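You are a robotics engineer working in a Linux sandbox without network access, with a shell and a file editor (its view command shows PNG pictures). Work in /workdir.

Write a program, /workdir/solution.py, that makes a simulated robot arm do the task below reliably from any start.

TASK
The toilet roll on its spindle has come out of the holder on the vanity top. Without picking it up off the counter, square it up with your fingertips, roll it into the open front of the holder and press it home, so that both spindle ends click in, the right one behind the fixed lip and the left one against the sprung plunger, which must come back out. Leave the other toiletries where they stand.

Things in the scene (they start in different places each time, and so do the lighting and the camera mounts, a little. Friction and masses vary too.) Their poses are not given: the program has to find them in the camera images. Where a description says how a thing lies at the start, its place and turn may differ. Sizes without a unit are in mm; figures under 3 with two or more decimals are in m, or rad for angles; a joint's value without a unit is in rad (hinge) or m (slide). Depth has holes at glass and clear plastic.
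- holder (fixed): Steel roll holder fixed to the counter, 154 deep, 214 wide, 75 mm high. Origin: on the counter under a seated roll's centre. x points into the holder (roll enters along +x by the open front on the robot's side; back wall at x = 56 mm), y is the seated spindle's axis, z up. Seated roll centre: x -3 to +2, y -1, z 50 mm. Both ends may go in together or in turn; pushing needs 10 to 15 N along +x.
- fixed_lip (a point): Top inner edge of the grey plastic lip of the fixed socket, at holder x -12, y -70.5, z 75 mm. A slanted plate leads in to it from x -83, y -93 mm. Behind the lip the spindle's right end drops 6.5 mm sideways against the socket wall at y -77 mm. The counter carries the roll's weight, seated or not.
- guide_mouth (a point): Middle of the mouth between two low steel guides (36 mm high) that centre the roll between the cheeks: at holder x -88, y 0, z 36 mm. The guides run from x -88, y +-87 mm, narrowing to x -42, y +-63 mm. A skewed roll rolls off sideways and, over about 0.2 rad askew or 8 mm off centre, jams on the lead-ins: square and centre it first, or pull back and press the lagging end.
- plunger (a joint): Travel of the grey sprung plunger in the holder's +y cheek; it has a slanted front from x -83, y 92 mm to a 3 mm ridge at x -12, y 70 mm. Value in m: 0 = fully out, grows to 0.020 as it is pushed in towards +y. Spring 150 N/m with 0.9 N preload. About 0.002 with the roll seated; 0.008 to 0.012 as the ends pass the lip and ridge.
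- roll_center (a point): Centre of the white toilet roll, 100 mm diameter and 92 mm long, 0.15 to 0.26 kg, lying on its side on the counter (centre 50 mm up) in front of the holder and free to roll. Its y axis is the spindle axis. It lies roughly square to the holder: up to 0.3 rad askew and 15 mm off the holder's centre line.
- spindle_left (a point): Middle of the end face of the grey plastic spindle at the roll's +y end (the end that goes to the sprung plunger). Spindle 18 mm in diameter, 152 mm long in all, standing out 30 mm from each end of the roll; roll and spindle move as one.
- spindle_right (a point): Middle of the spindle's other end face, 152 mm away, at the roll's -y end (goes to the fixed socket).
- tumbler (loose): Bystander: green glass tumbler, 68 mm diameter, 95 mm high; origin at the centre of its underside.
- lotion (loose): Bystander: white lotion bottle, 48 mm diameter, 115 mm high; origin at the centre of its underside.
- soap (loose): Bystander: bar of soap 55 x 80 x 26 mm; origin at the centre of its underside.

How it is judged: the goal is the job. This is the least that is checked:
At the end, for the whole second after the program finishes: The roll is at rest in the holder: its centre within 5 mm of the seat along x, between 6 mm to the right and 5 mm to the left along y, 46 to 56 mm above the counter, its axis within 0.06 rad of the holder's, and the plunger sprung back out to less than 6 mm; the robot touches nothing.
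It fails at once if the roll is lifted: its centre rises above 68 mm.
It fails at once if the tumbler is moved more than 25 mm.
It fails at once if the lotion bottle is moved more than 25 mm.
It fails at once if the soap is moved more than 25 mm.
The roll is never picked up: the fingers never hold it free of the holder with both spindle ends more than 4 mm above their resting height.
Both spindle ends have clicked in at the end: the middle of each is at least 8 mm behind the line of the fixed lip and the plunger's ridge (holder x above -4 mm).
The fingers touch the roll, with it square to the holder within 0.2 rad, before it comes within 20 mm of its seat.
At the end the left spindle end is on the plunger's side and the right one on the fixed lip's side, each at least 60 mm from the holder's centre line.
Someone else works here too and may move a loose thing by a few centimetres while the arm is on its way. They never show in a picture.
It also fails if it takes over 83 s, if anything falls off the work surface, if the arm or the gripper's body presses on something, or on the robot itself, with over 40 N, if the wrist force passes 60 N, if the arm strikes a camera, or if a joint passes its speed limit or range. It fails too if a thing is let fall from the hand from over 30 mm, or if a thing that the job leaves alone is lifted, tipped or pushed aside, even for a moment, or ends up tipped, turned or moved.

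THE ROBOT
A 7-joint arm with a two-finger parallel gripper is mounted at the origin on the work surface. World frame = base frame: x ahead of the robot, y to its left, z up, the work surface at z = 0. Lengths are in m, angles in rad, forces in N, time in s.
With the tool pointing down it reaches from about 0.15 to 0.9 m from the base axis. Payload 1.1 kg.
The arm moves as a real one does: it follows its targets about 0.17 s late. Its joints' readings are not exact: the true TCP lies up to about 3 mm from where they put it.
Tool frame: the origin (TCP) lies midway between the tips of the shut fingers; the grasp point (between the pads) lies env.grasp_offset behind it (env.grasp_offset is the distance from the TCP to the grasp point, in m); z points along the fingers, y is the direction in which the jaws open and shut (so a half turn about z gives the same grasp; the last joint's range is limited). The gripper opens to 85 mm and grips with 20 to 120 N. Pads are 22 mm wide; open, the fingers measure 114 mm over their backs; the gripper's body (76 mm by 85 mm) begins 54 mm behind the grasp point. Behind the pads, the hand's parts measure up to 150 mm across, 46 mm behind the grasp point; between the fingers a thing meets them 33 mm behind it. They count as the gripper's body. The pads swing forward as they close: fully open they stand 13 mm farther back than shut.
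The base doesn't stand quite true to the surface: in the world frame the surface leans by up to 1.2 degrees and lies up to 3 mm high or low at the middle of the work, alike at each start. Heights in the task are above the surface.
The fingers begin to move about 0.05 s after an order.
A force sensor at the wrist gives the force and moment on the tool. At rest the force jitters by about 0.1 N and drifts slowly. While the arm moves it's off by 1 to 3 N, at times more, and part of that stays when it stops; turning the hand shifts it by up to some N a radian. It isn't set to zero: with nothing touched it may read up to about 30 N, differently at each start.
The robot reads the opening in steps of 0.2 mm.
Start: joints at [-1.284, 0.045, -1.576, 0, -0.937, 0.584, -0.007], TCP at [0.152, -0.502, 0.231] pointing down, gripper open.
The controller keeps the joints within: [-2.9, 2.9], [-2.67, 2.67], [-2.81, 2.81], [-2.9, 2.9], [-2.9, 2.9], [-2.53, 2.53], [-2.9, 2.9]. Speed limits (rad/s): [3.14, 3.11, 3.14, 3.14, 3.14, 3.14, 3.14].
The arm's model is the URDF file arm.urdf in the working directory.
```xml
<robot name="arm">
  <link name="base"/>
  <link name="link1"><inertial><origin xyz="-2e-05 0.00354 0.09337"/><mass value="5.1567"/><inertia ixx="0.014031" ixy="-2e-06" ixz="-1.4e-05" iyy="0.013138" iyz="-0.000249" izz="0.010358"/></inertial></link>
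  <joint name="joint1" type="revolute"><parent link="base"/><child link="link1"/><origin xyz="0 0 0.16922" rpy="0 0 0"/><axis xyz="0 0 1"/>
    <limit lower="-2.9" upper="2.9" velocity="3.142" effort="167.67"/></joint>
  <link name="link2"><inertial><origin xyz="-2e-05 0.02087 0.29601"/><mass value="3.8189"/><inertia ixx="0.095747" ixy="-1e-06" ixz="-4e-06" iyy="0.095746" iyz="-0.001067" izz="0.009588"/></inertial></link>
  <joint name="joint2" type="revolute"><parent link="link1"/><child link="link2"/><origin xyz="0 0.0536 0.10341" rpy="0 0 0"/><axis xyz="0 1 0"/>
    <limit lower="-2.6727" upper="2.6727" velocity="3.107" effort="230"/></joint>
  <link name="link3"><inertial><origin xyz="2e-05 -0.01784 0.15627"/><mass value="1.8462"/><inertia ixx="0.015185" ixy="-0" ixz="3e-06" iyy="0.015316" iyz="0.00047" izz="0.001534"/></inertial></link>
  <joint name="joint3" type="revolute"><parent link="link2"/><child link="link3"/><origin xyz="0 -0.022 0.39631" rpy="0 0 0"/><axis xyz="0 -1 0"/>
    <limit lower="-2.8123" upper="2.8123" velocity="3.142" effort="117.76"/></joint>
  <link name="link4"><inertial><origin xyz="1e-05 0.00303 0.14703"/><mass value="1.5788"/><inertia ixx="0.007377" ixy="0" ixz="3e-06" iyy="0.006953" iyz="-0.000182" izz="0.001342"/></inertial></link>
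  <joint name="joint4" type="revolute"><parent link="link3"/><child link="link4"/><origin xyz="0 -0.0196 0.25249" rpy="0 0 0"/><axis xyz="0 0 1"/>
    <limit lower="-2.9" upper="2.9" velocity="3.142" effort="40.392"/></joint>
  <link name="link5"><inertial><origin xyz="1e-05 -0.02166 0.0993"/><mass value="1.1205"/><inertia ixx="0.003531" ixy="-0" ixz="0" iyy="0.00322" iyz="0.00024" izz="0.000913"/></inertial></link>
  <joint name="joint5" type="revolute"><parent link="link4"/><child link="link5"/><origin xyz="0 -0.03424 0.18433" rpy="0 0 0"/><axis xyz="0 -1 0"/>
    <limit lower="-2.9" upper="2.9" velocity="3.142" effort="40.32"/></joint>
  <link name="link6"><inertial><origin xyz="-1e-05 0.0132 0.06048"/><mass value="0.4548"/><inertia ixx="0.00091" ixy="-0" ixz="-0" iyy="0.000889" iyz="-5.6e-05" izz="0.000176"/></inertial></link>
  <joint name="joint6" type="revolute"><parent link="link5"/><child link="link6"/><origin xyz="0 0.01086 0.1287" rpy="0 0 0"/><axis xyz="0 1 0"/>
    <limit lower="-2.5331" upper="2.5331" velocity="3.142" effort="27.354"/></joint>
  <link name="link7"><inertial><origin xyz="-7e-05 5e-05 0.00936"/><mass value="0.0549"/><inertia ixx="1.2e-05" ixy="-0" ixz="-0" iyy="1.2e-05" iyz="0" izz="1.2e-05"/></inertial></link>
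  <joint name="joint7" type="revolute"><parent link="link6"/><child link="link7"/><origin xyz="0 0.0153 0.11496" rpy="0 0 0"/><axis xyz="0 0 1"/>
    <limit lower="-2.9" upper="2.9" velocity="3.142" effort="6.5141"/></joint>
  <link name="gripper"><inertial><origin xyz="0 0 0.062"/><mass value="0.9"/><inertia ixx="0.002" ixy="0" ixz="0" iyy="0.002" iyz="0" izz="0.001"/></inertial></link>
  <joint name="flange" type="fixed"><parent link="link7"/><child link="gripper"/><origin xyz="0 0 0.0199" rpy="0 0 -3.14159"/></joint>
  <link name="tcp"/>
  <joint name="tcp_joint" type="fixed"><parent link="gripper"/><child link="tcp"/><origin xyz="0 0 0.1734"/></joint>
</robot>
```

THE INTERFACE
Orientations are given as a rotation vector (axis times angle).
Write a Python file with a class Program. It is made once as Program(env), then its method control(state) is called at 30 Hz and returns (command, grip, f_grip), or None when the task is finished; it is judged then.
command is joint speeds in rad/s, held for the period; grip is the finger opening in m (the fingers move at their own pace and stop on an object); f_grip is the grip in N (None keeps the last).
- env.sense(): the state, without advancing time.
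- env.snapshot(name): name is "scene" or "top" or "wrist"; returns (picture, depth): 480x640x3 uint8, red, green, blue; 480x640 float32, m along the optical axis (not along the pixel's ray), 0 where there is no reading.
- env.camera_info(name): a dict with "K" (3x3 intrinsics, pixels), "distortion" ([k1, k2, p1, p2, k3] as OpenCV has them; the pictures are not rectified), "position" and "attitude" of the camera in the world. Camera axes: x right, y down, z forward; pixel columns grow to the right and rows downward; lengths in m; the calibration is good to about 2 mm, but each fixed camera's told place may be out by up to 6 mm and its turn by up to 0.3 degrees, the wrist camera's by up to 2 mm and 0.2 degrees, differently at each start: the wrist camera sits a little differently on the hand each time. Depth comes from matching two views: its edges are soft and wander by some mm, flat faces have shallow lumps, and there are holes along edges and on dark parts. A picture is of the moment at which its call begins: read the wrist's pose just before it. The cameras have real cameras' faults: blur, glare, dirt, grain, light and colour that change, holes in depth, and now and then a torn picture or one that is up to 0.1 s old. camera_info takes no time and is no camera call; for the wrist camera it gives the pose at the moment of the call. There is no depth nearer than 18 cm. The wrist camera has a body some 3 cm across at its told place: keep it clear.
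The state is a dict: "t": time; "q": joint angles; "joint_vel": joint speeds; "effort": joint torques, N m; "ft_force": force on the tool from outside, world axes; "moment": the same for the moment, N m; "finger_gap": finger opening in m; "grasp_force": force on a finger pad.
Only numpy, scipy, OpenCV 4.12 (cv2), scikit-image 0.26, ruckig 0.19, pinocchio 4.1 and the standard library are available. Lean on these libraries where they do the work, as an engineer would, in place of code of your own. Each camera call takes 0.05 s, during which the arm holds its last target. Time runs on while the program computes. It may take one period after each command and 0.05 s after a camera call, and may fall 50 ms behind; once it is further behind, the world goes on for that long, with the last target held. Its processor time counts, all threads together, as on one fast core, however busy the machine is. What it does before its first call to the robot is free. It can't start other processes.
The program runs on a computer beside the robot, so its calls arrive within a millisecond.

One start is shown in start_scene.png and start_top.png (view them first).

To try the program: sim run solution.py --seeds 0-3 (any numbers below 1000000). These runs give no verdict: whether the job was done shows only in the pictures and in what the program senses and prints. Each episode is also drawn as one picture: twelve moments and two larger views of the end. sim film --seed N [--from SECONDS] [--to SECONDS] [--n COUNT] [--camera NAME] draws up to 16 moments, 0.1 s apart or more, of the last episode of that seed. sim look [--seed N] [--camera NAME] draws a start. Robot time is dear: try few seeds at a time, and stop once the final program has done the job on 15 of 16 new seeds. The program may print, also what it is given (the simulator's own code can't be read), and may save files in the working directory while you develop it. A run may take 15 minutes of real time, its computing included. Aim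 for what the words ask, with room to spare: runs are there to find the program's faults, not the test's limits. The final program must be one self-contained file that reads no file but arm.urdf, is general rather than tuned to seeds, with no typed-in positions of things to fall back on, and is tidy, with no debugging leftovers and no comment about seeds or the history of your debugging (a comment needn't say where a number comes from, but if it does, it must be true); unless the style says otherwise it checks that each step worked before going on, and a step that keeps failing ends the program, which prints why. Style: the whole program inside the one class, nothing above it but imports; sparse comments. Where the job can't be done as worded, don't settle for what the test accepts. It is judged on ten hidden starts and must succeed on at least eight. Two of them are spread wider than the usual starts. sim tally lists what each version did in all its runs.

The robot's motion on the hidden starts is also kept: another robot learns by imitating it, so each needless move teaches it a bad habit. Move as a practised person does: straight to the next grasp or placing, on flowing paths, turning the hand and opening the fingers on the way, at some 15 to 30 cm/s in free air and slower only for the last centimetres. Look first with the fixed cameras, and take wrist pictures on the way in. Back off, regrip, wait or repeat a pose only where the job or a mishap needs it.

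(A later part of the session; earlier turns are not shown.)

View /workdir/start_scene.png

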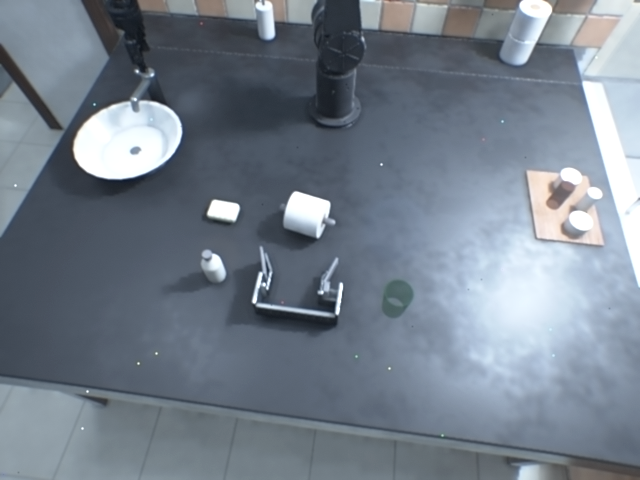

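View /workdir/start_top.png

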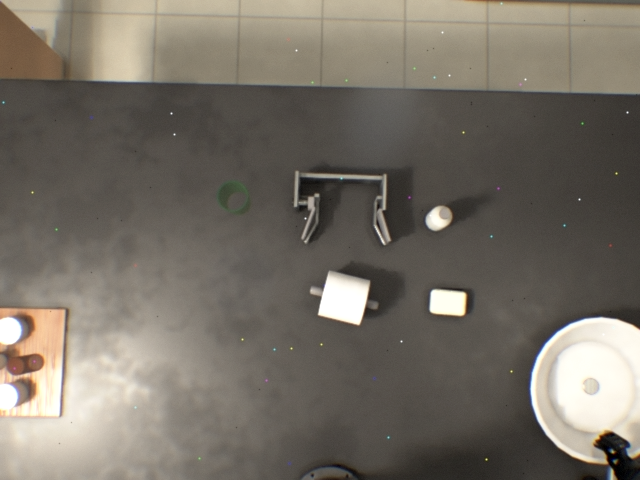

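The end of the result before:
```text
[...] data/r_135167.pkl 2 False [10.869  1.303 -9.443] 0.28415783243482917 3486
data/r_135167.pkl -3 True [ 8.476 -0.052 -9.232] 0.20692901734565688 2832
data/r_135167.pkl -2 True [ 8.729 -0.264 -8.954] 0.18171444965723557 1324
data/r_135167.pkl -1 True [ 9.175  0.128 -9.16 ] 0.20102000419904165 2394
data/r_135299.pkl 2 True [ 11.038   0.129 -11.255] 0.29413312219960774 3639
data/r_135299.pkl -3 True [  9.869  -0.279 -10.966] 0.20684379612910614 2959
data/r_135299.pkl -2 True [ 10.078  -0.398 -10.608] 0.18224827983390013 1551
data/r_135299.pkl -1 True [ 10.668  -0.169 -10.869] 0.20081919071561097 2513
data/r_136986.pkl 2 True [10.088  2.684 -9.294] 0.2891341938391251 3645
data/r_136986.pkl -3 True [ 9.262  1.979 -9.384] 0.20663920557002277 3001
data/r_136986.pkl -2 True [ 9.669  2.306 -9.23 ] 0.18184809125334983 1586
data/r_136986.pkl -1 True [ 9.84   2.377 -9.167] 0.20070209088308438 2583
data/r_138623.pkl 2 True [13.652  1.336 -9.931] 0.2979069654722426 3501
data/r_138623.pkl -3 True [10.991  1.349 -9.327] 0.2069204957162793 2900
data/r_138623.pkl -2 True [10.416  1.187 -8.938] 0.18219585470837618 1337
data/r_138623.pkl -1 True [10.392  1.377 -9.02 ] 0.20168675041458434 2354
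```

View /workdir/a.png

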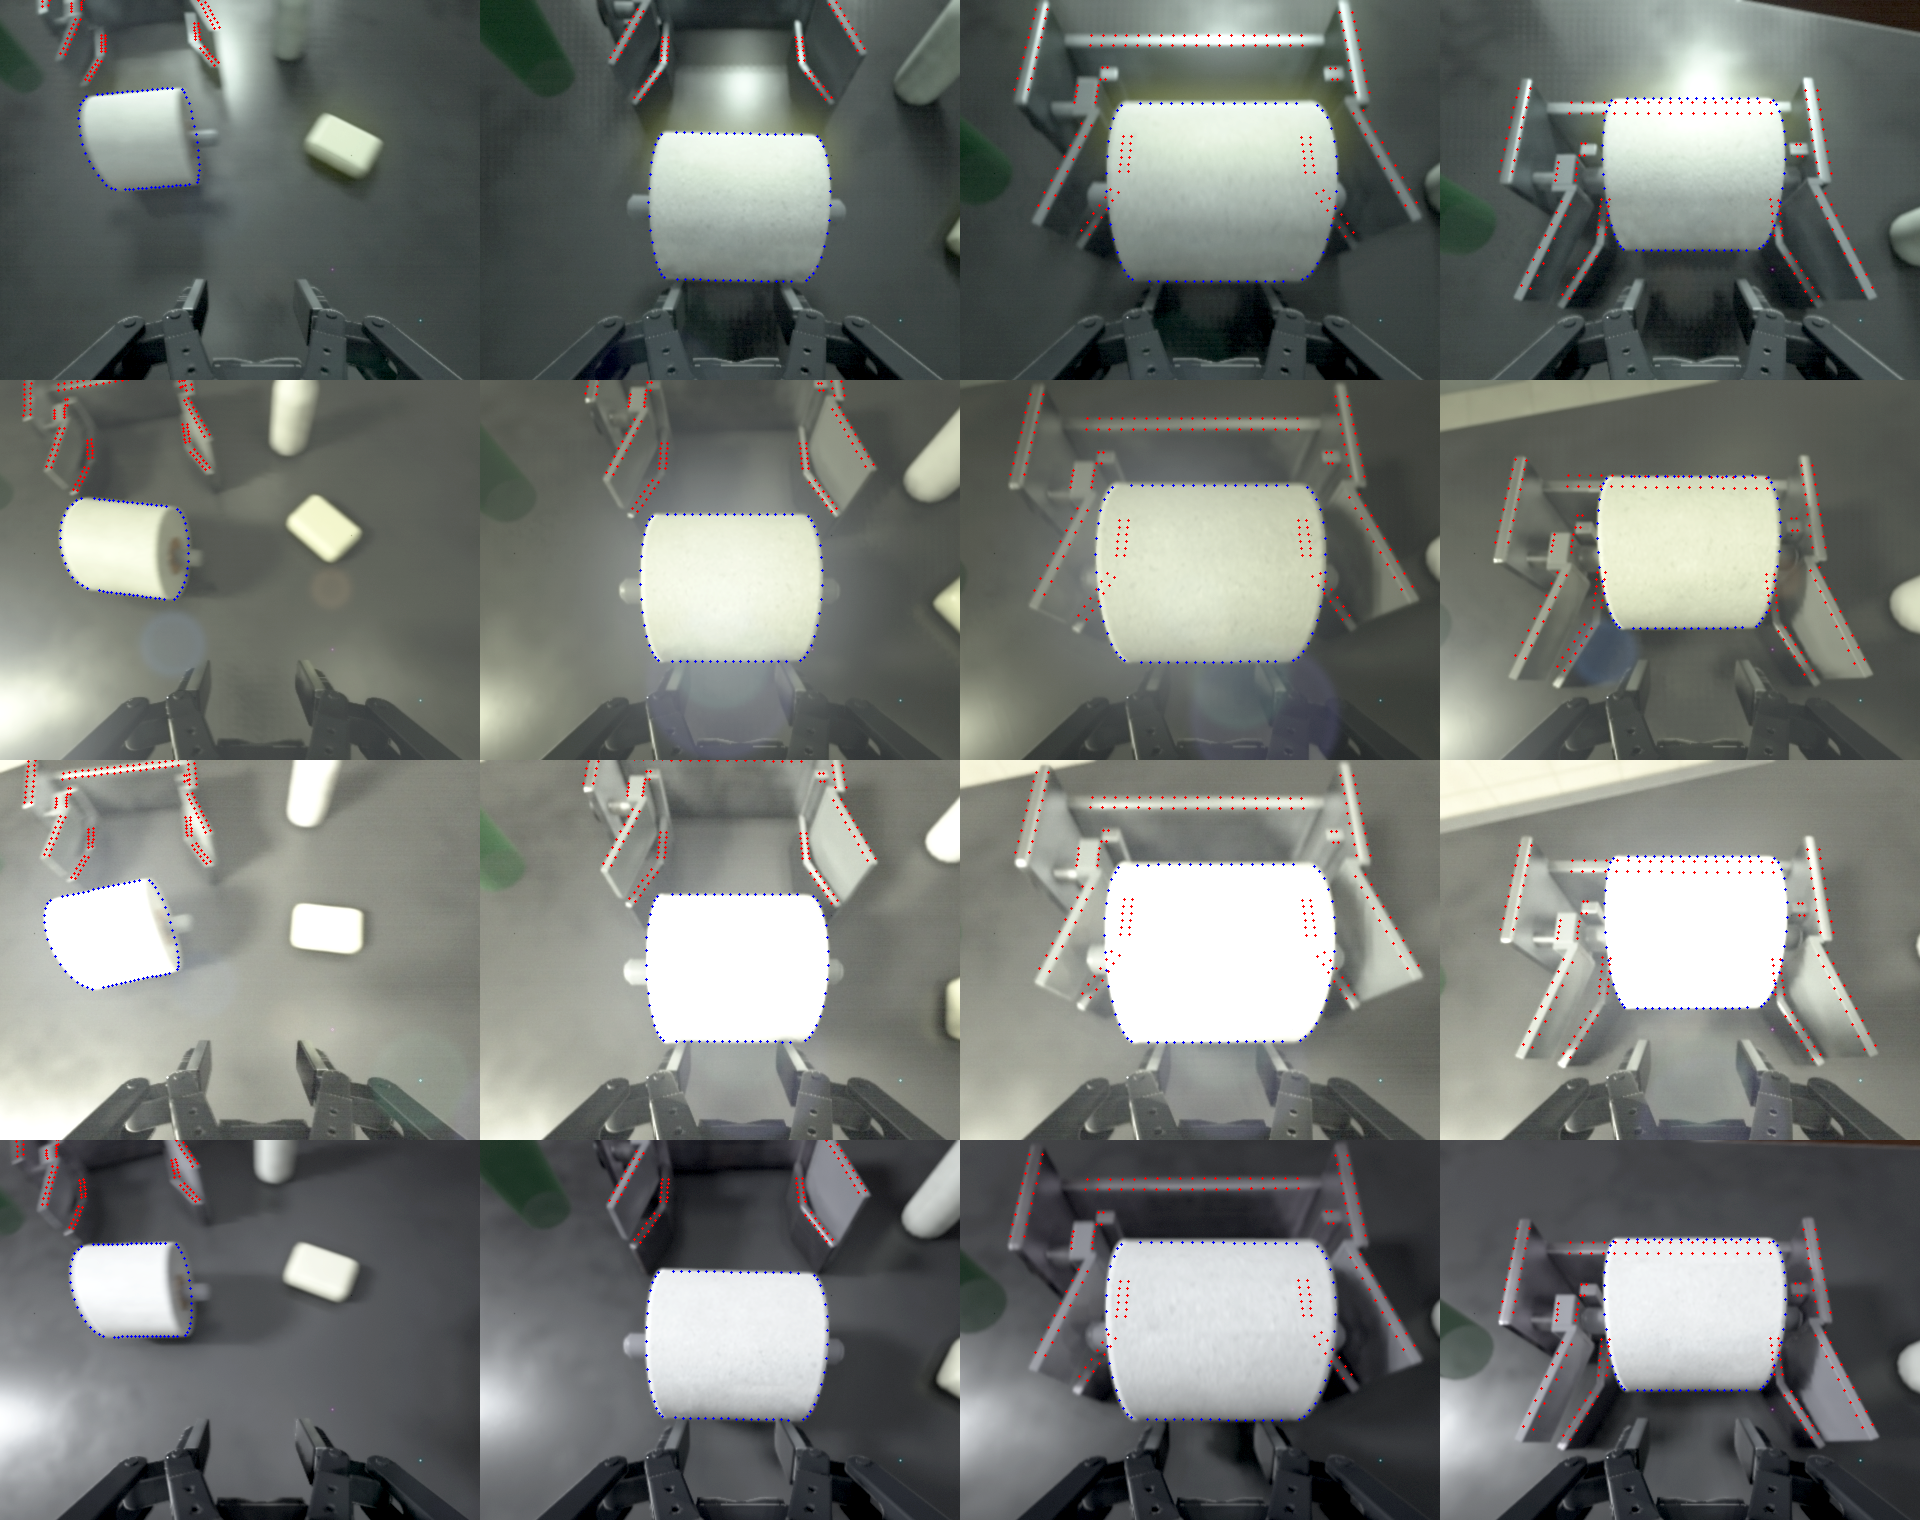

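```bash
cd /workdir; cat > ed.py <<'E'
s=open('solution.py').read()
a=s.index('    def job(self):'); b=s.index('    # ---- Motion')
s=s[:a]+'''    def job(self):
        self.survey()
        yield from self.approach()
        jammed = False
        for attempt in range(4):
            cramped = jammed or self.cramped()
            if cramped:
                yield from self.make_room()
            if attempt or cramped:
                yield from self.get_behind()
            trouble = (yield from self.square_up()) or (yield from self.roll_in())
            if not trouble:
                trouble = yield from self.press()
                jammed = bool(trouble) and attempt > 0
            else:
                jammed = False
            yield from self.withdraw()
            self.look_closely()
            fault = self.seat_fault()
            if fault and not trouble:
                self.look_closely()
                fault = self.seat_fault()
            if not fault:
                print("The roll is seated and the plunger is back out.")
                return
            print("Not seated:", trouble or fault)
        raise self.Failed(trouble or fault)

    def reach(self, height):
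        """How far the roll's axis lies ahead of fingertips that touch it at this height."""
        return np.sqrt(max(0.0, self.RADIUS ** 2 - (height - self.RADIUS) ** 2))

    def behind_roll(self, clearance=0.012):
        """Fingertip place short of first touching the roll. Its y is the roll's once squared."""
        x, y, yaw = self.roll
        reach = self.reach(self.SLIDE_HEIGHT)
        back = reach * np.cos(yaw) + self.HALF_SPAN * abs(np.tan(yaw)) + clearance
        return np.array([x - back, y - reach * np.sin(yaw), self.SLIDE_HEIGHT])

    def lined_up(self):
        return abs(self.behind_roll()[1] - self.ENTRY_Y) < 0.007 and abs(self.roll[2]) < 0.15

    def cramped(self):
        """Whether the roll is too near the lead-ins to be centred on its way to them."""
        room = self.MOUTH_X - self.roll[0]
        return not self.lined_up() and abs(self.behind_roll()[1] - self.ENTRY_Y) > 0.8 * room

    def approach(self):
        """One curve down behind the roll, its end corrected by wrist pictures on the way."""
        start, first = self.tip_pose(self.q)
        goal, yaw = self.to_world(self.holder, self.behind_roll(), self.plane), self.holder[2]
        grid = np.linspace(0, 1, 120)
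        looks = [0.13, 0.06, 0.015]
        u = speed = 0.0
        while u < 1:
            shift = self.to_world(self.holder, self.behind_roll(), self.plane) - goal
            goal = goal + self.limited(0.25 * shift, 0.15 * self.DT)
            yaw += 0.2 * (self.holder[2] - yaw)
            level = np.r_[0.6 * start[:2] + 0.4 * goal[:2], start[2]]
            run_in = goal + [-0.09 * np.cos(yaw), -0.09 * np.sin(yaw), 0.04]
            curve = BPoly(np.array([start, level, run_in, goal])[:, None], [0, 1])
            arc = np.r_[0, np.linalg.norm(np.diff(curve(grid), axis=0), axis=1).cumsum()]
            done = np.interp(u, grid, arc)
            left = arc[-1] - done
            if looks and left < looks[0]:
                looks.pop(0)
                self.look()
            braking = np.sqrt(0.06 ** 2 + 0.7 * left) / (1 + (np.linalg.norm(shift) / (0.3 * left + 0.005)) ** 2)
            speed = np.clip(min(0.30, braking), speed - 1.0 * self.DT, speed + 0.7 * self.DT)
            u = np.interp(done + speed * self.DT, arc, grid)
            turn = min(1.0, u / 0.7)
            twist = pin.log3(self.attitude(yaw) @ first.T) * turn ** 2 * (3 - 2 * turn)
            yield self.joint_speeds(curve(u), pin.exp3(twist) @ first)
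        self.velocity = np.array([speed, 0, 0, 0])
        self.zero_force()

    def square_up(self):
        """Slide the roll against both fingertips until it is square and on the centre line."""
        touch_x, touch_y, height = self.behind_roll(0.0)
        offset, touched = 0.0, False
        for tick in range(240):
            if tick % 8 == 5 and self.look():
                seen = self.hand(self.view.q)
                if not touched:
                    touch_x, touch_y, _ = self.behind_roll(0.0)
                    touched = seen[0] > touch_x - 0.003
                slip = self.behind_roll()[1] - seen[1]
                if abs(slip) > 0.014:
                    return "the roll is not evenly in front of both fingertips"
                offset = slip if touched else 0.0
            x, y, z, yaw = self.hand(self.q)
            error = self.ENTRY_Y - (y + offset)
            room = self.MOUTH_X - (x + self.reach(z))
            if touched and abs(error) < 0.002 and max(abs(self.roll[2]), abs(yaw)) < 0.03:
                return None
            if room < -0.015 or self.force()[0] < -12:
                self.look()
                return None if self.lined_up() else "the roll reached the lead-ins askew or off centre"
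            heading, side = 0.0, (touch_y - y) / 0.012
            if touched or x > touch_x:
                # Friction carries the roll sideways; for more than it can give, the hand also steers.
                course = np.arctan2(abs(error), max(room - 0.015, 0.025))
                heading, side = np.sign(error) * np.clip(1.5 * (course - 0.42), 0, 0.45), error / 0.012
                # A higher touch locks the roll more firmly, and loads it more against the counter.
                load = self.force()[2]
                height = np.clip(height + 0.008 * (np.clip(load, 1.5, 4.0) - load) * self.DT, 0.050, 0.070)
            yield self.drive(self.rot(yaw) @ [0.055, 0.055 * np.clip(side, -0.5, 0.5)], height, heading)
        return "the roll would not come square"

    def roll_in(self):
        """Dip under the axis so that the roll turns, and rise with it before the plunger."""
        checked = False
        while True:
            x, _, z, _ = self.hand(self.q)
            roll_x = x + self.reach(z)
            if roll_x > -0.045:
                return None
            if self.force()[0] < -9:
                return None if roll_x > -0.06 else "the roll caught on the way in"
            if roll_x > -0.075 and not checked:
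                checked = True
                if self.look() and not self.lined_up() and self.look() and not self.lined_up():
                    return "the roll ran off the centre line"
            height = np.interp(roll_x, [-0.074, -0.056], [self.ROLL_HEIGHT, self.PRESS_HEIGHT])
            speed = min(np.interp(z - height, [0.008, 0.030], [0.09, 0.03]),
                        np.interp(roll_x, [-0.08, -0.045], [0.09, 0.05]))
            yield self.drive([speed, 0.0], height)

    def press(self):
        """Lead the spindle round the lip, yielding sideways, and press it against its stops."""
        offset = self.roll[1] - self.hand(self.q)[1]
        for _ in range(200):
            x, y, _, _ = self.hand(self.q)
            roll_x = self.hand(self.state["q"])[0] + self.RADIUS
            back, side, _ = self.force()
            lane = np.interp(x + self.RADIUS, [-0.045, -0.028], [self.ENTRY_Y, self.LIP_Y])
            lane = np.interp(roll_x, [-0.004, 0.0], [lane, self.SEAT_Y + 0.002])
            self.roll = np.array([max(roll_x, self.roll[0]), lane, 0.0])
            if roll_x > -0.002 and -back > 6 or roll_x > 0.01:
                return None
            if -back > 28:
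                break
            offset -= 0.001 * (side - np.clip(side, -2.5, 1.0)) * self.DT
            speed = np.interp(roll_x, [-0.02, -0.003], [0.04, 0.012]) * np.interp(-back, [8, 24], [1, 0.25])
            yield self.drive([speed, np.clip(5 * (lane - offset - y), -0.015, 0.02)], self.PRESS_HEIGHT)
        return "the spindle jammed short of its seat"

    def withdraw(self):
        """Unload gently, so that the roll does not spring back, then draw clear of it."""
        for _ in range(40):
            if self.force()[0] > -2.5:
                break
            yield self.drive([np.interp(self.force()[0], [-25, -8], [-0.04, -0.012]), 0.0], self.hand(self.q)[2])
        x, y, _, _ = self.hand(self.q)
        yield from self.move_to([x - 0.035, y, self.SLIDE_HEIGHT])
        yield from self.come_to_rest()

    def seat_fault(self):
        """What the last picture shows to be wrong with the seating, if anything."""
        x, y, yaw = self.roll
        if abs(x) > 0.005 or abs(y - self.SEAT_Y) > 0.004 or abs(yaw) > 0.05:
            return f"the roll lies at x {x * 1000:.0f} mm, y {y * 1000:.0f} mm, {yaw:.2f} rad askew"
        holder = self.holders[-1]
        plunger, share = self.fit_edges(self.view, lambda pose: self.plunger_edges, holder, 0.012, 0.0)
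        middle = self.plunger_edges[0].mean(axis=0)
        travel = self.to_local(holder, self.compose(plunger, middle))[1] - middle[1]
        if share > 0.5 and travel > 0.0055:
            return f"the plunger is still {travel * 1000:.0f} mm in"
        return None

    def get_behind(self):
        goal = self.behind_roll()
        x, y, z, _ = self.hand(self.q)
        if x > goal[0]:
            yield from self.move_to([goal[0] - 0.005, y, z], 0.012)
        yield from self.move_to(goal)
        self.zero_force()

    def make_room(self):
        """Stroke the roll's top towards the robot, rolling it back from the holder."""
        for _ in range(4):
            x, y, yaw = self.roll
            ahead = self.rot(yaw)[:, 0]
            # Here the fingertips' trailing edges touch: 19 mm behind and 11 mm under the leading ones.
            spot, above = [x, y] + 0.035 * ahead, 2 * self.RADIUS + 0.03
            yield from self.move_to([*self.hand(self.q)[:2], above], 0.015, yaw)
            yield from self.move_to([*spot, above - 0.008], 0.003, yaw)
            self.zero_force()
            for _ in range(240):
                place = self.hand(self.q)
                load = self.force()[2]
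                left = 0.07 + (place[:2] - spot) @ ahead
                if left < 0.002 or place[2] < 0.09:
                    break
                speed = min(0.05, 4 * left) if load > 2.5 else 0.0
                yield self.drive(-speed * ahead, place[2] + 0.0005 * (load - 6), yaw)
            yield from self.come_to_rest()
            yield from self.move_to([*self.hand(self.q)[:2], above], 0.005, yaw)
            self.roll[:2] -= 0.035 * ahead
            self.look_closely()
            if not self.cramped():
                return
        raise self.Failed("the roll cannot be drawn back far enough to centre it")

'''+s[b:]
def rep(a,b):
    global s
    assert s.count(a)==1,a
    s=s.replace(a,b)
rep('[0.011, 0.0, -0.0055]','[0.010, 0.0, -0.007]')
rep('0.056, 0.027, 0.050','0.061, 0.027, 0.050')
rep('0.002, 0.0055, -0.001\n','0.002, 0.0075, -0.001\n    MOUTH_X = -0.095  # the roll\'s centre as the spindle reaches the lead-ins\n')
rep('''    def drive(self, vx, vy, height, yaw=0.0):''','''    def zero_force(self):
        self.force_zero = np.mean(self.forces, axis=0)

    def move_to(self, goal, tolerance=0.003, yaw=0.0):
        for tick in range(1, 120):
            error = goal - self.hand(self.q)[:3]
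            if np.linalg.norm(error) < tolerance:
                return
            yield self.drive(self.limited(6 * error[:2], min(0.18, 0.025 * tick)), goal[2], yaw)
        raise self.Failed("the hand cannot reach its place")

    def come_to_rest(self):
        for _ in range(5):
            yield self.drive([0.0, 0.0], *self.hand(self.q)[2:])

    def drive(self, velocity, height, yaw=0.0):''')
rep('[vx, vy, np.clip','[*velocity, np.clip')
rep('''            self.q = np.array(state["q"])
        try:
''','''            self.q = np.array(state["q"])
            self.zero_force()
        try:
            if np.linalg.norm(state["ft_force"] - self.force_zero) > 45:
                raise self.Failed("the hand has run into something")
''')
rep('self.holder = self.roll = self.plane = None','self.holder = self.roll = self.plane = self.view = None')
rep('self.seen_from = np.array','q = np.array')
rep('SimpleNamespace(K=','SimpleNamespace(q=q, K=')
rep('''            self.plane = view.plane
            return''','''            self.plane, self.holders = view.plane, [self.holder]
            return''')
a=s.index('    def look(self'); b=s.index('    def seek_roll')
s=s[:a]+'''    def look(self):
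        """Update the poses. Holder and roll come from one wrist picture, so its age cancels between them."""
        view = self.view = self.take_view("wrist", 8)
        edges = self.holder_edges if self.roll[0] < -0.05 else self.frame_edges
        holder, share = self.fit_edges(view, lambda pose: edges, self.holder, 0.014, 0.03)
        view.shows_holder = share > 0.3
        if view.shows_holder:
            self.holders = self.holders[-2:] + [holder]
            self.holder = np.median(self.holders, axis=0)
        else:
            holder = self.holder
        self.planes = self.planes[-2:] + [view.plane]
        self.plane = sorted(self.planes, key=lambda plane: self.height(view.place, plane))[len(self.planes) // 2]
        x, _, z, _ = self.hand(view.q)
        pushed = max(self.roll[0], x + self.reach(z)) if z < 0.08 else self.roll[0]
        guess = self.compose(holder, np.r_[pushed, self.roll[1:]])
        roll, share = self.fit_edges(view, lambda pose: self.roll_edges(view, pose), guess, 0.012, 0.15)
        if share < 0.7:
            guess = self.seek_roll(view, guess)
            other = self.fit_edges(view, lambda pose: self.roll_edges(view, pose), guess, 0.008, 0.1)
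            roll, share = max((roll, share), other, key=lambda fit: fit[1])
        if share < 0.55:
            return False
        self.roll = self.to_local(holder, roll)
        return True

    def look_closely(self):
        if not any(self.look() and self.view.shows_holder for _ in range(4)):
            self.survey()

'''+s[b:]
rep('''            self.plane, self.holders = view.plane, [self.holder]
''','''            self.plane, self.holders, self.view = view.plane, [self.holder], view
''')
open('solution.py','w').write(s)
h=open('hook.txt').read()
h=h.replace("t=time.process_time(); r=","s.shares=[]; t=time.process_time(); r=").replace('s.seen_from','s.view.q')
h=h.replace("    def control(s,st):","""    shares=[]
    def fit_edges(s,*a):
        r=super().fit_edges(*a); s.shares=s.shares+[r[1]]; s.lastfit=r[0]; return r
    def seat_fault(s):
        r=super().seat_fault(); m=s.plunger_edges[0].mean(0)
        print('SEAT',r,s.roll*[1e3,1e3,1],'plunger %.1f'%(1e3*(s.to_local(s.holders[-1],s.compose(s.lastfit,m))[1]-m[1])),np.round(s.shares,2),{p:np.abs([l[4] for l in s.log if l[1]==p]+[[0,0,0]]).max(0).round(1).tolist() for p in('square_up','roll_in','press')}); return r
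    def control(s,st):""")
open('hook.txt','w').write(h)
E
python ed.py; rm data/r_*; cat solution.py hook.txt > dev.py; sim run dev.py --seeds 4-11 | grep -v drawn
```

```text
seed 4: ran (9.72 s, 0.06 s of it while the program computed)
  peaks (forces smoothed over 0.04 s; joint_speed as a share of its limit): {'wrist_N': 23.85, 'joint_speed': 0.64}
  printed:
    0.00 approach roll [-187.632   -2.963   -0.19 ] H [ 0.682  0.004 -0.256]
     look 2.21 approach () True [0.51 0.77] roll [-185.752    0.193   -0.229] hand [-322.4 -125.7  139.   -58.8] H [ 685.3   11.3 -220.5] F [-0.2 -0.1  1.2] 37ms
     look 2.52 approach () True [0.67 0.78] roll [-182.646   -3.392   -0.203] hand [-302.8  -54.9  108.4   -4.2] H [ 680.4    8.6 -244.5] F [ 0.2 -0.4  0.5] 30ms
     look 2.84 approach () True [0.75 0.89] roll [-183.641   -4.543   -0.191] hand [-279.6   -8.7   80.1    2.5] H [ 681.4    7.  -249.4] F [0.3 0.6 0.1] 32ms
    3.06 square_up roll [-183.641   -4.543   -0.191] q [ 0.55 -0.25 -2.41 -0.64 -0.81 -0.13  1.24]
     look 3.23 square_up () True [0.91 1.  ] roll [-185.354   -4.53    -0.183] hand [-252.4    5.2   62.3    5.1] H [ 682.5    4.4 -256.2] F [ 0.7 -0.3 -0.2] 28ms
     look 3.54 square_up () True [0.88 0.95] roll [-181.394   -3.785   -0.151] hand [-236.5    4.6   62.3   10.3] H [ 682.8    4.1 -256.3] F [-2.  -1.   2.4] 28ms
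     look 3.86 square_up () True [0.86 0.95] roll [-169.665   -0.104   -0.06 ] hand [-222.1    3.6   63.1    5.1] H [ 683.2    4.2 -255.1] F [-2.  -1.4  2.3] 31ms
     look 4.17 square_up () True [0.84 0.89] roll [-156.772    3.414   -0.005] hand [-207.8    4.1   63.4    0.7] H [ 683.2    4.4 -252.8] F [-2.3 -1.3  2.7] 31ms
    4.17 roll_in roll [-156.772    3.414   -0.005]
     look 5.29 roll_in () True [0.54 0.73] roll [-80.086   4.192   0.009] hand [-129.7    3.4   27.8    0.3] H [ 684.6    3.7 -255. ] F [ 0.3 -0.6  0.2] 39ms
    5.67 press roll [-51.546   2.434   0.   ]
    7.31 withdraw roll [2.564 1.    0.   ]
     look 8.38 withdraw () True [0.69 1.  ] roll [ 2.976 -0.611  0.007] hand [-84.7   5.1  61.6   0.6] H [ 684.2    4.3 -255.1] F [-0.4 -0.4 -0. ] 37ms
    SEAT None [ 2.976 -0.611  0.007] plunger 2.0 [0.69 1.   1.  ] {'square_up': [2.4, 1.6, 2.7], 'roll_in': [2.4, 1.3, 3.4], 'press': [19.6, 13.4, 1.9]}
    The roll is seated and the plunger is back out.
    8.38 end roll [ 2.976 -0.611  0.007]
    data/r_137574.pkl
seed 5: ran (10.32 s, 0.07 s of it while the program computed)
  peaks (forces smoothed over 0.04 s; joint_speed as a share of its limit): {'wrist_N': 16.56, 'joint_speed': 0.7}
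  printed:
    0.00 approach roll [-204.857   -2.042   -0.274] H [ 0.668  0.132 -0.132]
     look 2.48 approach () True [0.41 0.59 0.59] roll [-208.173   -4.63    -0.319] hand [-343.6 -125.2  140.2  -48.7] H [671.1 142.4 -95.1] F [-0.1 -1.5  0.2] 56ms
     look 2.80 approach () True [0.89 0.78] roll [-203.018   -4.839   -0.295] hand [-325.8  -53.7  106.3   -2.7] H [ 665.3  137.8 -121.9] F [ 0.3 -0.5 -0.2] 28ms
     look 3.12 approach () True [0.94 0.92] roll [-203.615   -4.702   -0.271] hand [-301.3   -8.1   78.8    3.3] H [ 665.8  135.9 -126.5] F [-0.7 -0.4 -0.2] 30ms
    3.33 square_up roll [-203.615   -4.702   -0.271] q [ 0.89 -0.21 -2.39 -0.69 -0.88 -0.1   1.47]
     look 3.50 square_up () True [0.88 0.98] roll [-205.525   -4.429   -0.277] hand [-273.4    8.5   62.3    4.7] H [ 667.1  133.7 -131.3] F [-0.5 -0.3 -0.9] 27ms
     look 3.82 square_up () True [0.88 0.86] roll [-200.974   -3.245   -0.226] hand [-258.3    8.3   62.2    7.9] H [ 668.   133.2 -131.1] F [-1.1 -0.4  0.3] 29ms
     look 4.13 square_up () True [0.88 0.91] roll [-189.496   -1.234   -0.118] hand [-244.1    4.4   64.5    4. ] H [ 668.2  133.5 -129.4] F [-1.6 -0.3  0.8] 27ms
     look 4.45 square_up () True [0.85 0.88] roll [-178.64     1.943   -0.031] hand [-229.9    3.3   65.9    0.3] H [ 668.5  133.5 -130.6] F [-0.9  0.   1.3] 33ms
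     look 4.77 square_up () True [0.85 0.81] roll [-165.142    2.573   -0.007] hand [-215.5    2.9   66.9    0.3] H [ 668.6  133.5 -130.7] F [-1.8  0.3  1.3] 30ms
    4.77 roll_in roll [-165.142    2.573   -0.007]
     look 5.98 roll_in () True [0.56 0.61 0.61] roll [-79.376   4.734   0.001] hand [-130.4    2.3   27.8    0.5] H [ 669.2  133.4 -135.1] F [-0.3 -0.3  0. ] 68ms
    6.37 press roll [-52.63    2.315   0.   ]
    7.87 withdraw roll [0.273 1.    0.   ]
     look 8.97 withdraw () True [0.6  0.98] roll [ 1.7   -1.163 -0.002] hand [-86.3   4.   61.4   0.8] H [ 669.1  134.3 -130.5] F [-0.1  0.  -0.1] 32ms
    SEAT None [ 1.7   -1.163 -0.002] plunger 1.8 [0.6  0.98 0.96] {'square_up': [1.6, 0.6, 1.5], 'roll_in': [2.1, 0.7, 2.0], 'press': [14.5, 9.5, 1.3]}
    The roll is seated and the plunger is back out.
    8.97 end roll [ 1.7   -1.163 -0.002]
    data/r_138325.pkl
seed 6: ran (9.08 s)
  peaks (forces smoothed over 0.04 s; joint_speed as a share of its limit): {'wrist_N': 10.89, 'joint_speed': 0.4}
  printed:
    0.00 approach roll [-173.67     3.883   -0.101] H [ 0.679 -0.127 -0.073]
     look 1.65 approach () True [0.68 0.89] roll [-172.415    5.93    -0.121] hand [-341.8  -99.3  148.9 -101.8] H [ 679.5 -118.8  -51. ] F [-1.8 -0.6  0.4] 30ms
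     look 1.97 approach () True [0.79 1.  ] roll [-171.5      4.657   -0.097] hand [-301.9  -41.1  116.    -9. ] H [ 677.7 -121.4  -66.9] F [-0.7  0.  -0.7] 35ms
     look 2.28 approach () True [0.9 1. ] roll [-170.974    3.239   -0.094] hand [-267.9    0.6   80.7    3.1] H [ 676.1 -123.2  -78.5] F [-0.7  0.  -0.1] 31ms
    2.50 square_up roll [-170.974    3.239   -0.094] q [-0.45 -0.25 -2.35  0.38 -0.97 -0.41 -0.66]
     look 2.67 square_up () True [0.97 1.  ] roll [-172.504    3.985   -0.095] hand [-236.     8.8   63.    12.4] H [ 677.4 -124.7  -78.9] F [0.  0.  0.6] 31ms
     look 2.98 square_up () True [0.88 0.95] roll [-169.459    4.615   -0.052] hand [-219.5    7.    62.5    7.2] H [ 677.8 -124.8  -80.3] F [-1.5 -0.8  1.3] 38ms
     look 3.30 square_up () True [0.91 0.94] roll [-155.914    3.814    0.001] hand [-204.4    3.1   63.7    0.4] H [ 677.8 -124.6  -77.5] F [-1.4 -0.2  1.9] 37ms
    3.30 roll_in roll [-155.914    3.814    0.001]
     look 4.38 roll_in () True [0.61 0.88] roll [-78.865   2.934   0.003] hand [-129.6    2.1   28.     0.5] H [ 678.8 -125.   -79.8] F [-0.1  0.3  0.5] 36ms
    4.77 press roll [-51.991   2.389   0.   ]
    6.57 withdraw roll [3.549 1.    0.   ]
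     look 7.73 withdraw () True [0.65 1.  ] roll [ 3.077 -0.561  0.007] hand [-79.8   0.2  62.2  -0.7] H [ 678.2 -124.4  -80.3] F [-0.1 -0.1  0.7] 34ms
    SEAT None [ 3.077 -0.561  0.007] plunger 1.8 [0.65 1.   1.  ] {'square_up': [1.5, 0.8, 2.1], 'roll_in': [1.6, 1.2, 2.8], 'press': [5.8, 3.8, 2.1]}
    The roll is seated and the plunger is back out.
    7.73 end roll [ 3.077 -0.561  0.007]
    data/r_134987.pkl
seed 7: ran (9.81 s, 0.07 s of it while the program computed)
  peaks (forces smoothed over 0.04 s; joint_speed as a share of its limit): {'wrist_N': 15.79, 'joint_speed': 0.62}
  printed:
    0.00 approach roll [-197.869   11.377    0.196] H [ 0.699 -0.031 -0.162]
     look 2.06 approach () True [0.6  0.81] roll [-197.052   13.208    0.151] hand [-347.2 -119.4  141.3  -67.8] H [ 701.1  -20.5 -136.4] F [ 0.6  0.2 -0.7] 32ms
     look 2.38 approach () True [0.8  0.94] roll [-195.778   10.591    0.203] hand [-320.3  -64.4  113.9   -9.8] H [ 699.   -23.  -159.3] F [-0.7  0.2 -0.1] 30ms
     look 2.69 approach () True [0.8  0.98] roll [-193.037   10.071    0.194] hand [-289.7  -11.9   80.1    6.4] H [ 694.4  -25.  -166. ] F [-0.3  0.1  0.5] 29ms
    2.91 square_up roll [-193.037   10.071    0.194] q [ 0.29 -0.32 -2.43 -0.43 -0.84 -0.27  0.76]
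     look 3.08 square_up () True [0.91 1.  ] roll [-196.758   10.4      0.194] hand [-261.6    2.1   62.3    9.2] H [ 697.9  -27.3 -169.9] F [ 0.2  0.  -0.4] 31ms
     look 3.39 square_up () True [0.92 0.94] roll [-190.85     8.739    0.154] hand [-244.7    3.1   62.7    7. ] H [ 698.4  -27.2 -168. ] F [-1.2  0.2  1.1] 30ms
     look 3.71 square_up () True [0.88 0.92] roll [-178.974    4.734    0.062] hand [-230.     3.9   64.1    3. ] H [ 698.2  -27.1 -167.5] F [-0.9  0.3  0.8] 35ms
     look 4.03 square_up () True [0.87 0.91] roll [-167.347    1.499    0.001] hand [-215.9    3.9   65.1    0.4] H [ 698.4  -27.2 -168.5] F [-0.8  0.1  1.1] 33ms
    4.03 roll_in roll [-167.347    1.499    0.001]
     look 5.24 roll_in () True [0.66 0.75] roll [-79.661   2.793   0.004] hand [-129.6    4.7   28.     1.4] H [ 699.9  -27.9 -169.5] F [ 0.1 -0.1  0. ] 34ms
    5.62 press roll [-51.913   2.387   0.   ]
    7.33 withdraw roll [3.556 1.    0.   ]
     look 8.46 withdraw () True [0.7 1. ] roll [ 2.807 -0.651  0.007] hand [-81.6   4.3  61.7   0.8] H [ 699.3  -27.3 -169.5] F [-0.4  0.3 -0. ] 41ms
    SEAT None [ 2.807 -0.651  0.007] plunger 2.0 [0.7  1.   0.96] {'square_up': [1.5, 0.8, 1.5], 'roll_in': [1.5, 0.9, 2.0], 'press': [12.1, 9.7, 1.9]}
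    The roll is seated and the plunger is back out.
    8.46 end roll [ 2.807 -0.651  0.007]
    data/r_136005.pkl
seed 8: ran (9.16 s, 0.06 s of it while the program computed)
  peaks (forces smoothed over 0.04 s; joint_speed as a share of its limit): {'wrist_N': 9.77, 'joint_speed': 0.46}
  printed:
    0.00 approach roll [-177.363   -2.879   -0.074] H [0.628 0.041 0.171]
     look 1.91 approach () True [0.45 0.77] roll [-177.666   -1.274   -0.133] hand [-355.2 -106.5  146.5  -83.1] H [632.8  52.5 189.3] F [ 0.6  0.4 -0. ] 29ms
     look 2.23 approach () True [0.75 0.81] roll [-176.013   -3.2     -0.08 ] hand [-310.7  -51.1  114.    -3.6] H [630.5  49.8 172.1] F [0.8 0.1 0.4] 34ms
     look 2.54 approach () True [0.76 0.86] roll [-174.942   -4.763   -0.077] hand [-274.3   -8.9   80.3    5.3] H [628.   48.1 165.2] F [ 0.8  0.2 -0.6] 31ms
    2.76 square_up roll [-174.942   -4.763   -0.077] q [-0.32 -0.4  -2.47  0.43 -1.12 -0.5  -0.79]
     look 2.92 square_up () True [0.85 0.86] roll [-178.334   -3.809   -0.07 ] hand [-240.7    2.2   62.6    9.3] H [630.7  46.5 163.3] F [-0.2  0.1  0.1] 30ms
     look 3.24 square_up () True [0.84 0.91] roll [-173.148   -1.912   -0.028] hand [-223.3    0.5   62.4    4.1] H [631.4  47.  164.3] F [-1.2 -0.6  1.9] 39ms
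    3.24 roll_in roll [-173.148   -1.912   -0.028]
     look 4.49 roll_in () True [0.65 0.7 ] roll [-87.671  -1.542  -0.009] hand [-133.1    2.1   27.7   -0.1] H [631.6  47.  167.2] F [-0.6 -0.7  0.8] 28ms
    4.91 press roll [-51.493   2.376   0.   ]
    6.58 withdraw roll [0.922 1.    0.   ]
     look 7.81 withdraw () True [0.7 1. ] roll [ 2.306 -0.544  0.009] hand [-82.3   5.3  62.3  -2.6] H [630.4  47.5 166.3] F [-0.1  0.1  0.8] 35ms
    SEAT None [ 2.306 -0.544  0.009] plunger 2.4 [0.7 1.  1. ] {'square_up': [1.6, 1.0, 2.1], 'roll_in': [2.2, 0.7, 3.3], 'press': [6.1, 4.0, 2.4]}
    The roll is seated and the plunger is back out.
    7.81 end roll [ 2.306 -0.544  0.009]
    data/r_138605.pkl
seed 9: ran (9.76 s, 0.09 s of it while the program computed)
  peaks (forces smoothed over 0.04 s; joint_speed as a share of its limit): {'wrist_N': 8.32, 'joint_speed': 0.5}
  printed:
    0.00 approach roll [-182.73    12.38     0.258] H [ 0.658 -0.009  0.164]
     look 1.89 approach () True [0.49 0.75] roll [-180.69    12.124    0.247] hand [-361.3  -92.2  140.7  -79.1] H [652.3  -8.8 175.3] F [ 0.1 -0.6  0.8] 31ms
     look 2.17 approach () True [0.89 0.94] roll [-178.718   10.762    0.257] hand [-317.9  -46.2  111.5   -2. ] H [650.3 -11.2 164.9] F [0.2 0.8 0.2] 34ms
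     look 2.49 approach () True [0.94 0.94] roll [-177.834   10.914    0.251] hand [-276.2  -10.6   82.9    5.9] H [648.7 -12.1 165.1] F [-0.1  0.3  0.8] 32ms
    2.71 square_up roll [-177.834   10.914    0.251] q [-0.57 -0.34 -2.44  0.58 -1.07 -0.37 -1.12]
     look 2.88 square_up () True [0.9 1. ] roll [-180.256   12.299    0.249] hand [-246.8    1.    63.     2.2] H [650.8 -13.3 165.4] F [-0.5  0.2 -0.3] 37ms
     look 3.19 square_up () True [0.89 0.95] roll [-175.613   10.764    0.223] hand [-230.2    2.    63.    -2. ] H [651.4 -13.3 160.9] F [-1.6  0.2  1.1] 32ms
     look 3.51 square_up () True [0.84 0.97] roll [-163.835    7.636    0.136] hand [-216.4    3.    63.8    0.1] H [651.5 -12.9 164.7] F [-2.3  0.2  1.2] 34ms
     look 3.83 square_up () True [0.87 0.92] roll [-152.958    3.138    0.045] hand [-202.1    2.7   64.1    2.8] H [652.4 -12.9 162. ] F [-1.8  0.1  1. ] 34ms
     look 4.14 square_up () True [0.89 0.94] roll [-140.455    0.886    0.001] hand [-188.1    2.7   64.8    1.1] H [653.3 -12.6 161.9] F [-2.  -0.3  1.6] 37ms
    4.14 roll_in roll [-140.455    0.886    0.001]
     look 5.03 roll_in () True [0.54 0.84] roll [-82.742  -0.324  -0.005] hand [-132.3    3.7   28.1   -1.3] H [653.9 -12.9 159.5] F [-0.1 -0.7 -0.4] 40ms
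    5.44 press roll [-51.049   2.436   0.   ]
    7.17 withdraw roll [2.473 1.    0.   ]
     look 8.41 withdraw () True [0.66 0.97] roll [ 2.657 -1.611 -0.004] hand [-81.7   4.4  62.5  -1. ] H [653.3 -12.  166.1] F [-0.6 -0.3 -0.5] 33ms
    SEAT None [ 2.657 -1.611 -0.004] plunger 1.1 [0.66 0.97 1.  ] {'square_up': [2.3, 0.6, 1.8], 'roll_in': [2.6, 0.8, 2.9], 'press': [5.4, 3.5, 1.9]}
    The roll is seated and the plunger is back out.
    8.41 end roll [ 2.657 -1.611 -0.004]
    data/r_136883.pkl
seed 10: ran (10.43 s, 0.07 s of it while the program computed)
  peaks (forces smoothed over 0.04 s; joint_speed as a share of its limit): {'wrist_N': 28.98, 'joint_speed': 0.7}
  printed:
    0.00 approach roll [-193.184  -10.008    0.213] H [ 0.638  0.058 -0.212]
     look 2.22 approach () True [0.76 0.92] roll [-186.921  -11.649    0.188] hand [-323.4 -173.8  137.6  -74.8] H [ 636.    62.7 -204.2] F [ 0.8 -1.1 -0. ] 31ms
     look 2.53 approach () True [0.49 0.73] roll [-189.503   -8.819    0.194] hand [-303.8  -98.9  112.7  -20.5] H [ 638.7   63.8 -186.4] F [ 0.8 -1.1  1.5] 37ms
     look 2.85 approach () True [0.85 1.  ] roll [-187.194  -11.274    0.208] hand [-281.   -36.3   79.2   -0.8] H [ 635.2   60.1 -205.8] F [-0.2  0.4 -0.5] 28ms
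    3.07 square_up roll [-187.194  -11.274    0.208] q [ 0.73 -0.41 -2.52 -0.63 -0.86 -0.08  1.33]
     look 3.23 square_up () True [0.95 1.  ] roll [-188.693  -10.852    0.2  ] hand [-257.   -19.1   62.     1.2] H [ 636.6   58.  -207.9] F [ 0.1 -0.9 -0.1] 33ms
     look 3.55 square_up () True [0.94 0.97] roll [-188.061  -11.094    0.197] hand [-240.3  -16.3   62.2    2.4] H [ 640.3   58.3 -208.7] F [-1.4 -0.3  1.2] 30ms
     look 3.87 square_up () True [0.91 0.91] roll [-176.035  -14.102    0.012] hand [-225.5   -9.8   62.9    2.4] H [ 636.4   57.9 -211.8] F [-1.2 -0.8  2. ] 32ms
     look 4.18 square_up () True [0.85 0.91] roll [-161.713   -7.784    0.003] hand [-211.1   -3.5   63.     3.6] H [ 636.8   57.8 -213.6] F [-1.4 -1.1  2. ] 35ms
    4.43 roll_in roll [-161.713   -7.784    0.003]
     look 5.40 roll_in () True [0.58 0.83] roll [-84.606   3.04    0.012] hand [-130.3    5.6   28.3    3.5] H [ 638.1   56.7 -217.9] F [ 0.5 -0.4 -0.2] 39ms
    5.78 press roll [-53.124   2.24    0.   ]
    7.88 withdraw roll [4.601 1.    0.   ]
     look 9.08 withdraw () True [0.66 1.  ] roll [ 2.971 -0.484  0.009] hand [-82.   12.4  61.8   4.8] H [ 638.    57.6 -216.8] F [-0.  -0.6  0.3] 32ms
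    SEAT None [ 2.971 -0.484  0.009] plunger 1.7 [0.66 1.   1.  ] {'square_up': [1.7, 1.4, 2.3], 'roll_in': [2.1, 1.8, 2.8], 'press': [23.4, 19.6, 1.6]}
    The roll is seated and the plunger is back out.
    9.08 end roll [ 2.971 -0.484  0.009]
    data/r_137254.pkl
seed 11: ran (10.27 s, 0.07 s of it while the program computed)
  peaks (forces smoothed over 0.04 s; joint_speed as a share of its limit): {'wrist_N': 13.32, 'joint_speed': 0.7}
  printed:
    0.00 approach roll [-212.29    12.005    0.28 ] H [ 0.661 -0.002 -0.28 ]
     look 2.18 approach () True [0.7  0.25 0.94] roll [-201.356   13.253   -0.239] hand [-338.8 -147.3  138.8  -65. ] H [ 664.6    2.9 -268.5] F [ 0.3 -0.5 -0.5] 65ms
     look 2.53 approach () True [0.71 0.78] roll [-199.973   13.592   -0.242] hand [-318.4  -49.8  105.6   -5.6] H [ 661.9    1.8 -270.6] F [-0.4 -0.2  1.1] 28ms
     look 2.85 approach () True [0.93 0.98] roll [-199.52    11.618   -0.218] hand [-296.2    7.    78.9   -1.8] H [ 660.5   -0.5 -284.5] F [ 1.  -0.2  0.9] 28ms
    3.07 square_up roll [-199.52    11.618   -0.218] q [ 0.69 -0.29 -2.45 -0.67 -0.83 -0.06  1.4 ]
     look 3.23 square_up () True [0.94 0.98] roll [-201.741   11.684   -0.214] hand [-269.9   20.9   62.1   13.3] H [ 662.    -3.2 -291.4] F [-0.4 -0.6 -0.8] 30ms
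     look 3.55 square_up () True [0.97 0.94] roll [-199.01    12.118   -0.188] hand [-253.8   21.2   61.9   15.1] H [ 661.8   -3.6 -293.5] F [-2.1 -0.6  1.6] 28ms
     look 3.87 square_up () True [0.91 0.95] roll [-188.081   13.725   -0.042] hand [-238.2   14.9   64.1    9.5] H [ 661.7   -3.5 -293.6] F [-1.6 -0.1  0.5] 29ms
     look 4.18 square_up () True [0.92 0.94] roll [-175.778    9.422   -0.   ] hand [-223.9    8.3   65.3    3.4] H [ 662.1   -3.5 -292.9] F [-2.3  0.4  0.4] 34ms
    4.30 roll_in roll [-175.778    9.422   -0.   ]
     look 5.50 roll_in () True [0.63 0.73] roll [-85.793   5.896   0.   ] hand [-132.1    2.8   27.8   -0.2] H [ 663.7   -3.1 -290.5] F [-0.5  0.1 -0.8] 37ms
    5.92 press roll [-51.592   2.564   0.   ]
    7.75 withdraw roll [4.951 1.    0.   ]
     look 8.92 withdraw () True [0.68 1.  ] roll [ 2.725 -0.668  0.008] hand [-82.8  -0.6  61.5  -1.5] H [ 664.1   -2.4 -288.6] F [-0.5 -0.5 -0.3] 34ms
    SEAT None [ 2.725 -0.668  0.008] plunger 1.8 [0.68 1.   1.  ] {'square_up': [2.3, 1.0, 1.6], 'roll_in': [2.6, 1.1, 2.2], 'press': [11.6, 8.0, 1.1]}
    The roll is seated and the plunger is back out.
    8.92 end roll [ 2.725 -0.668  0.008]
    data/r_138608.pkl
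8 run
```

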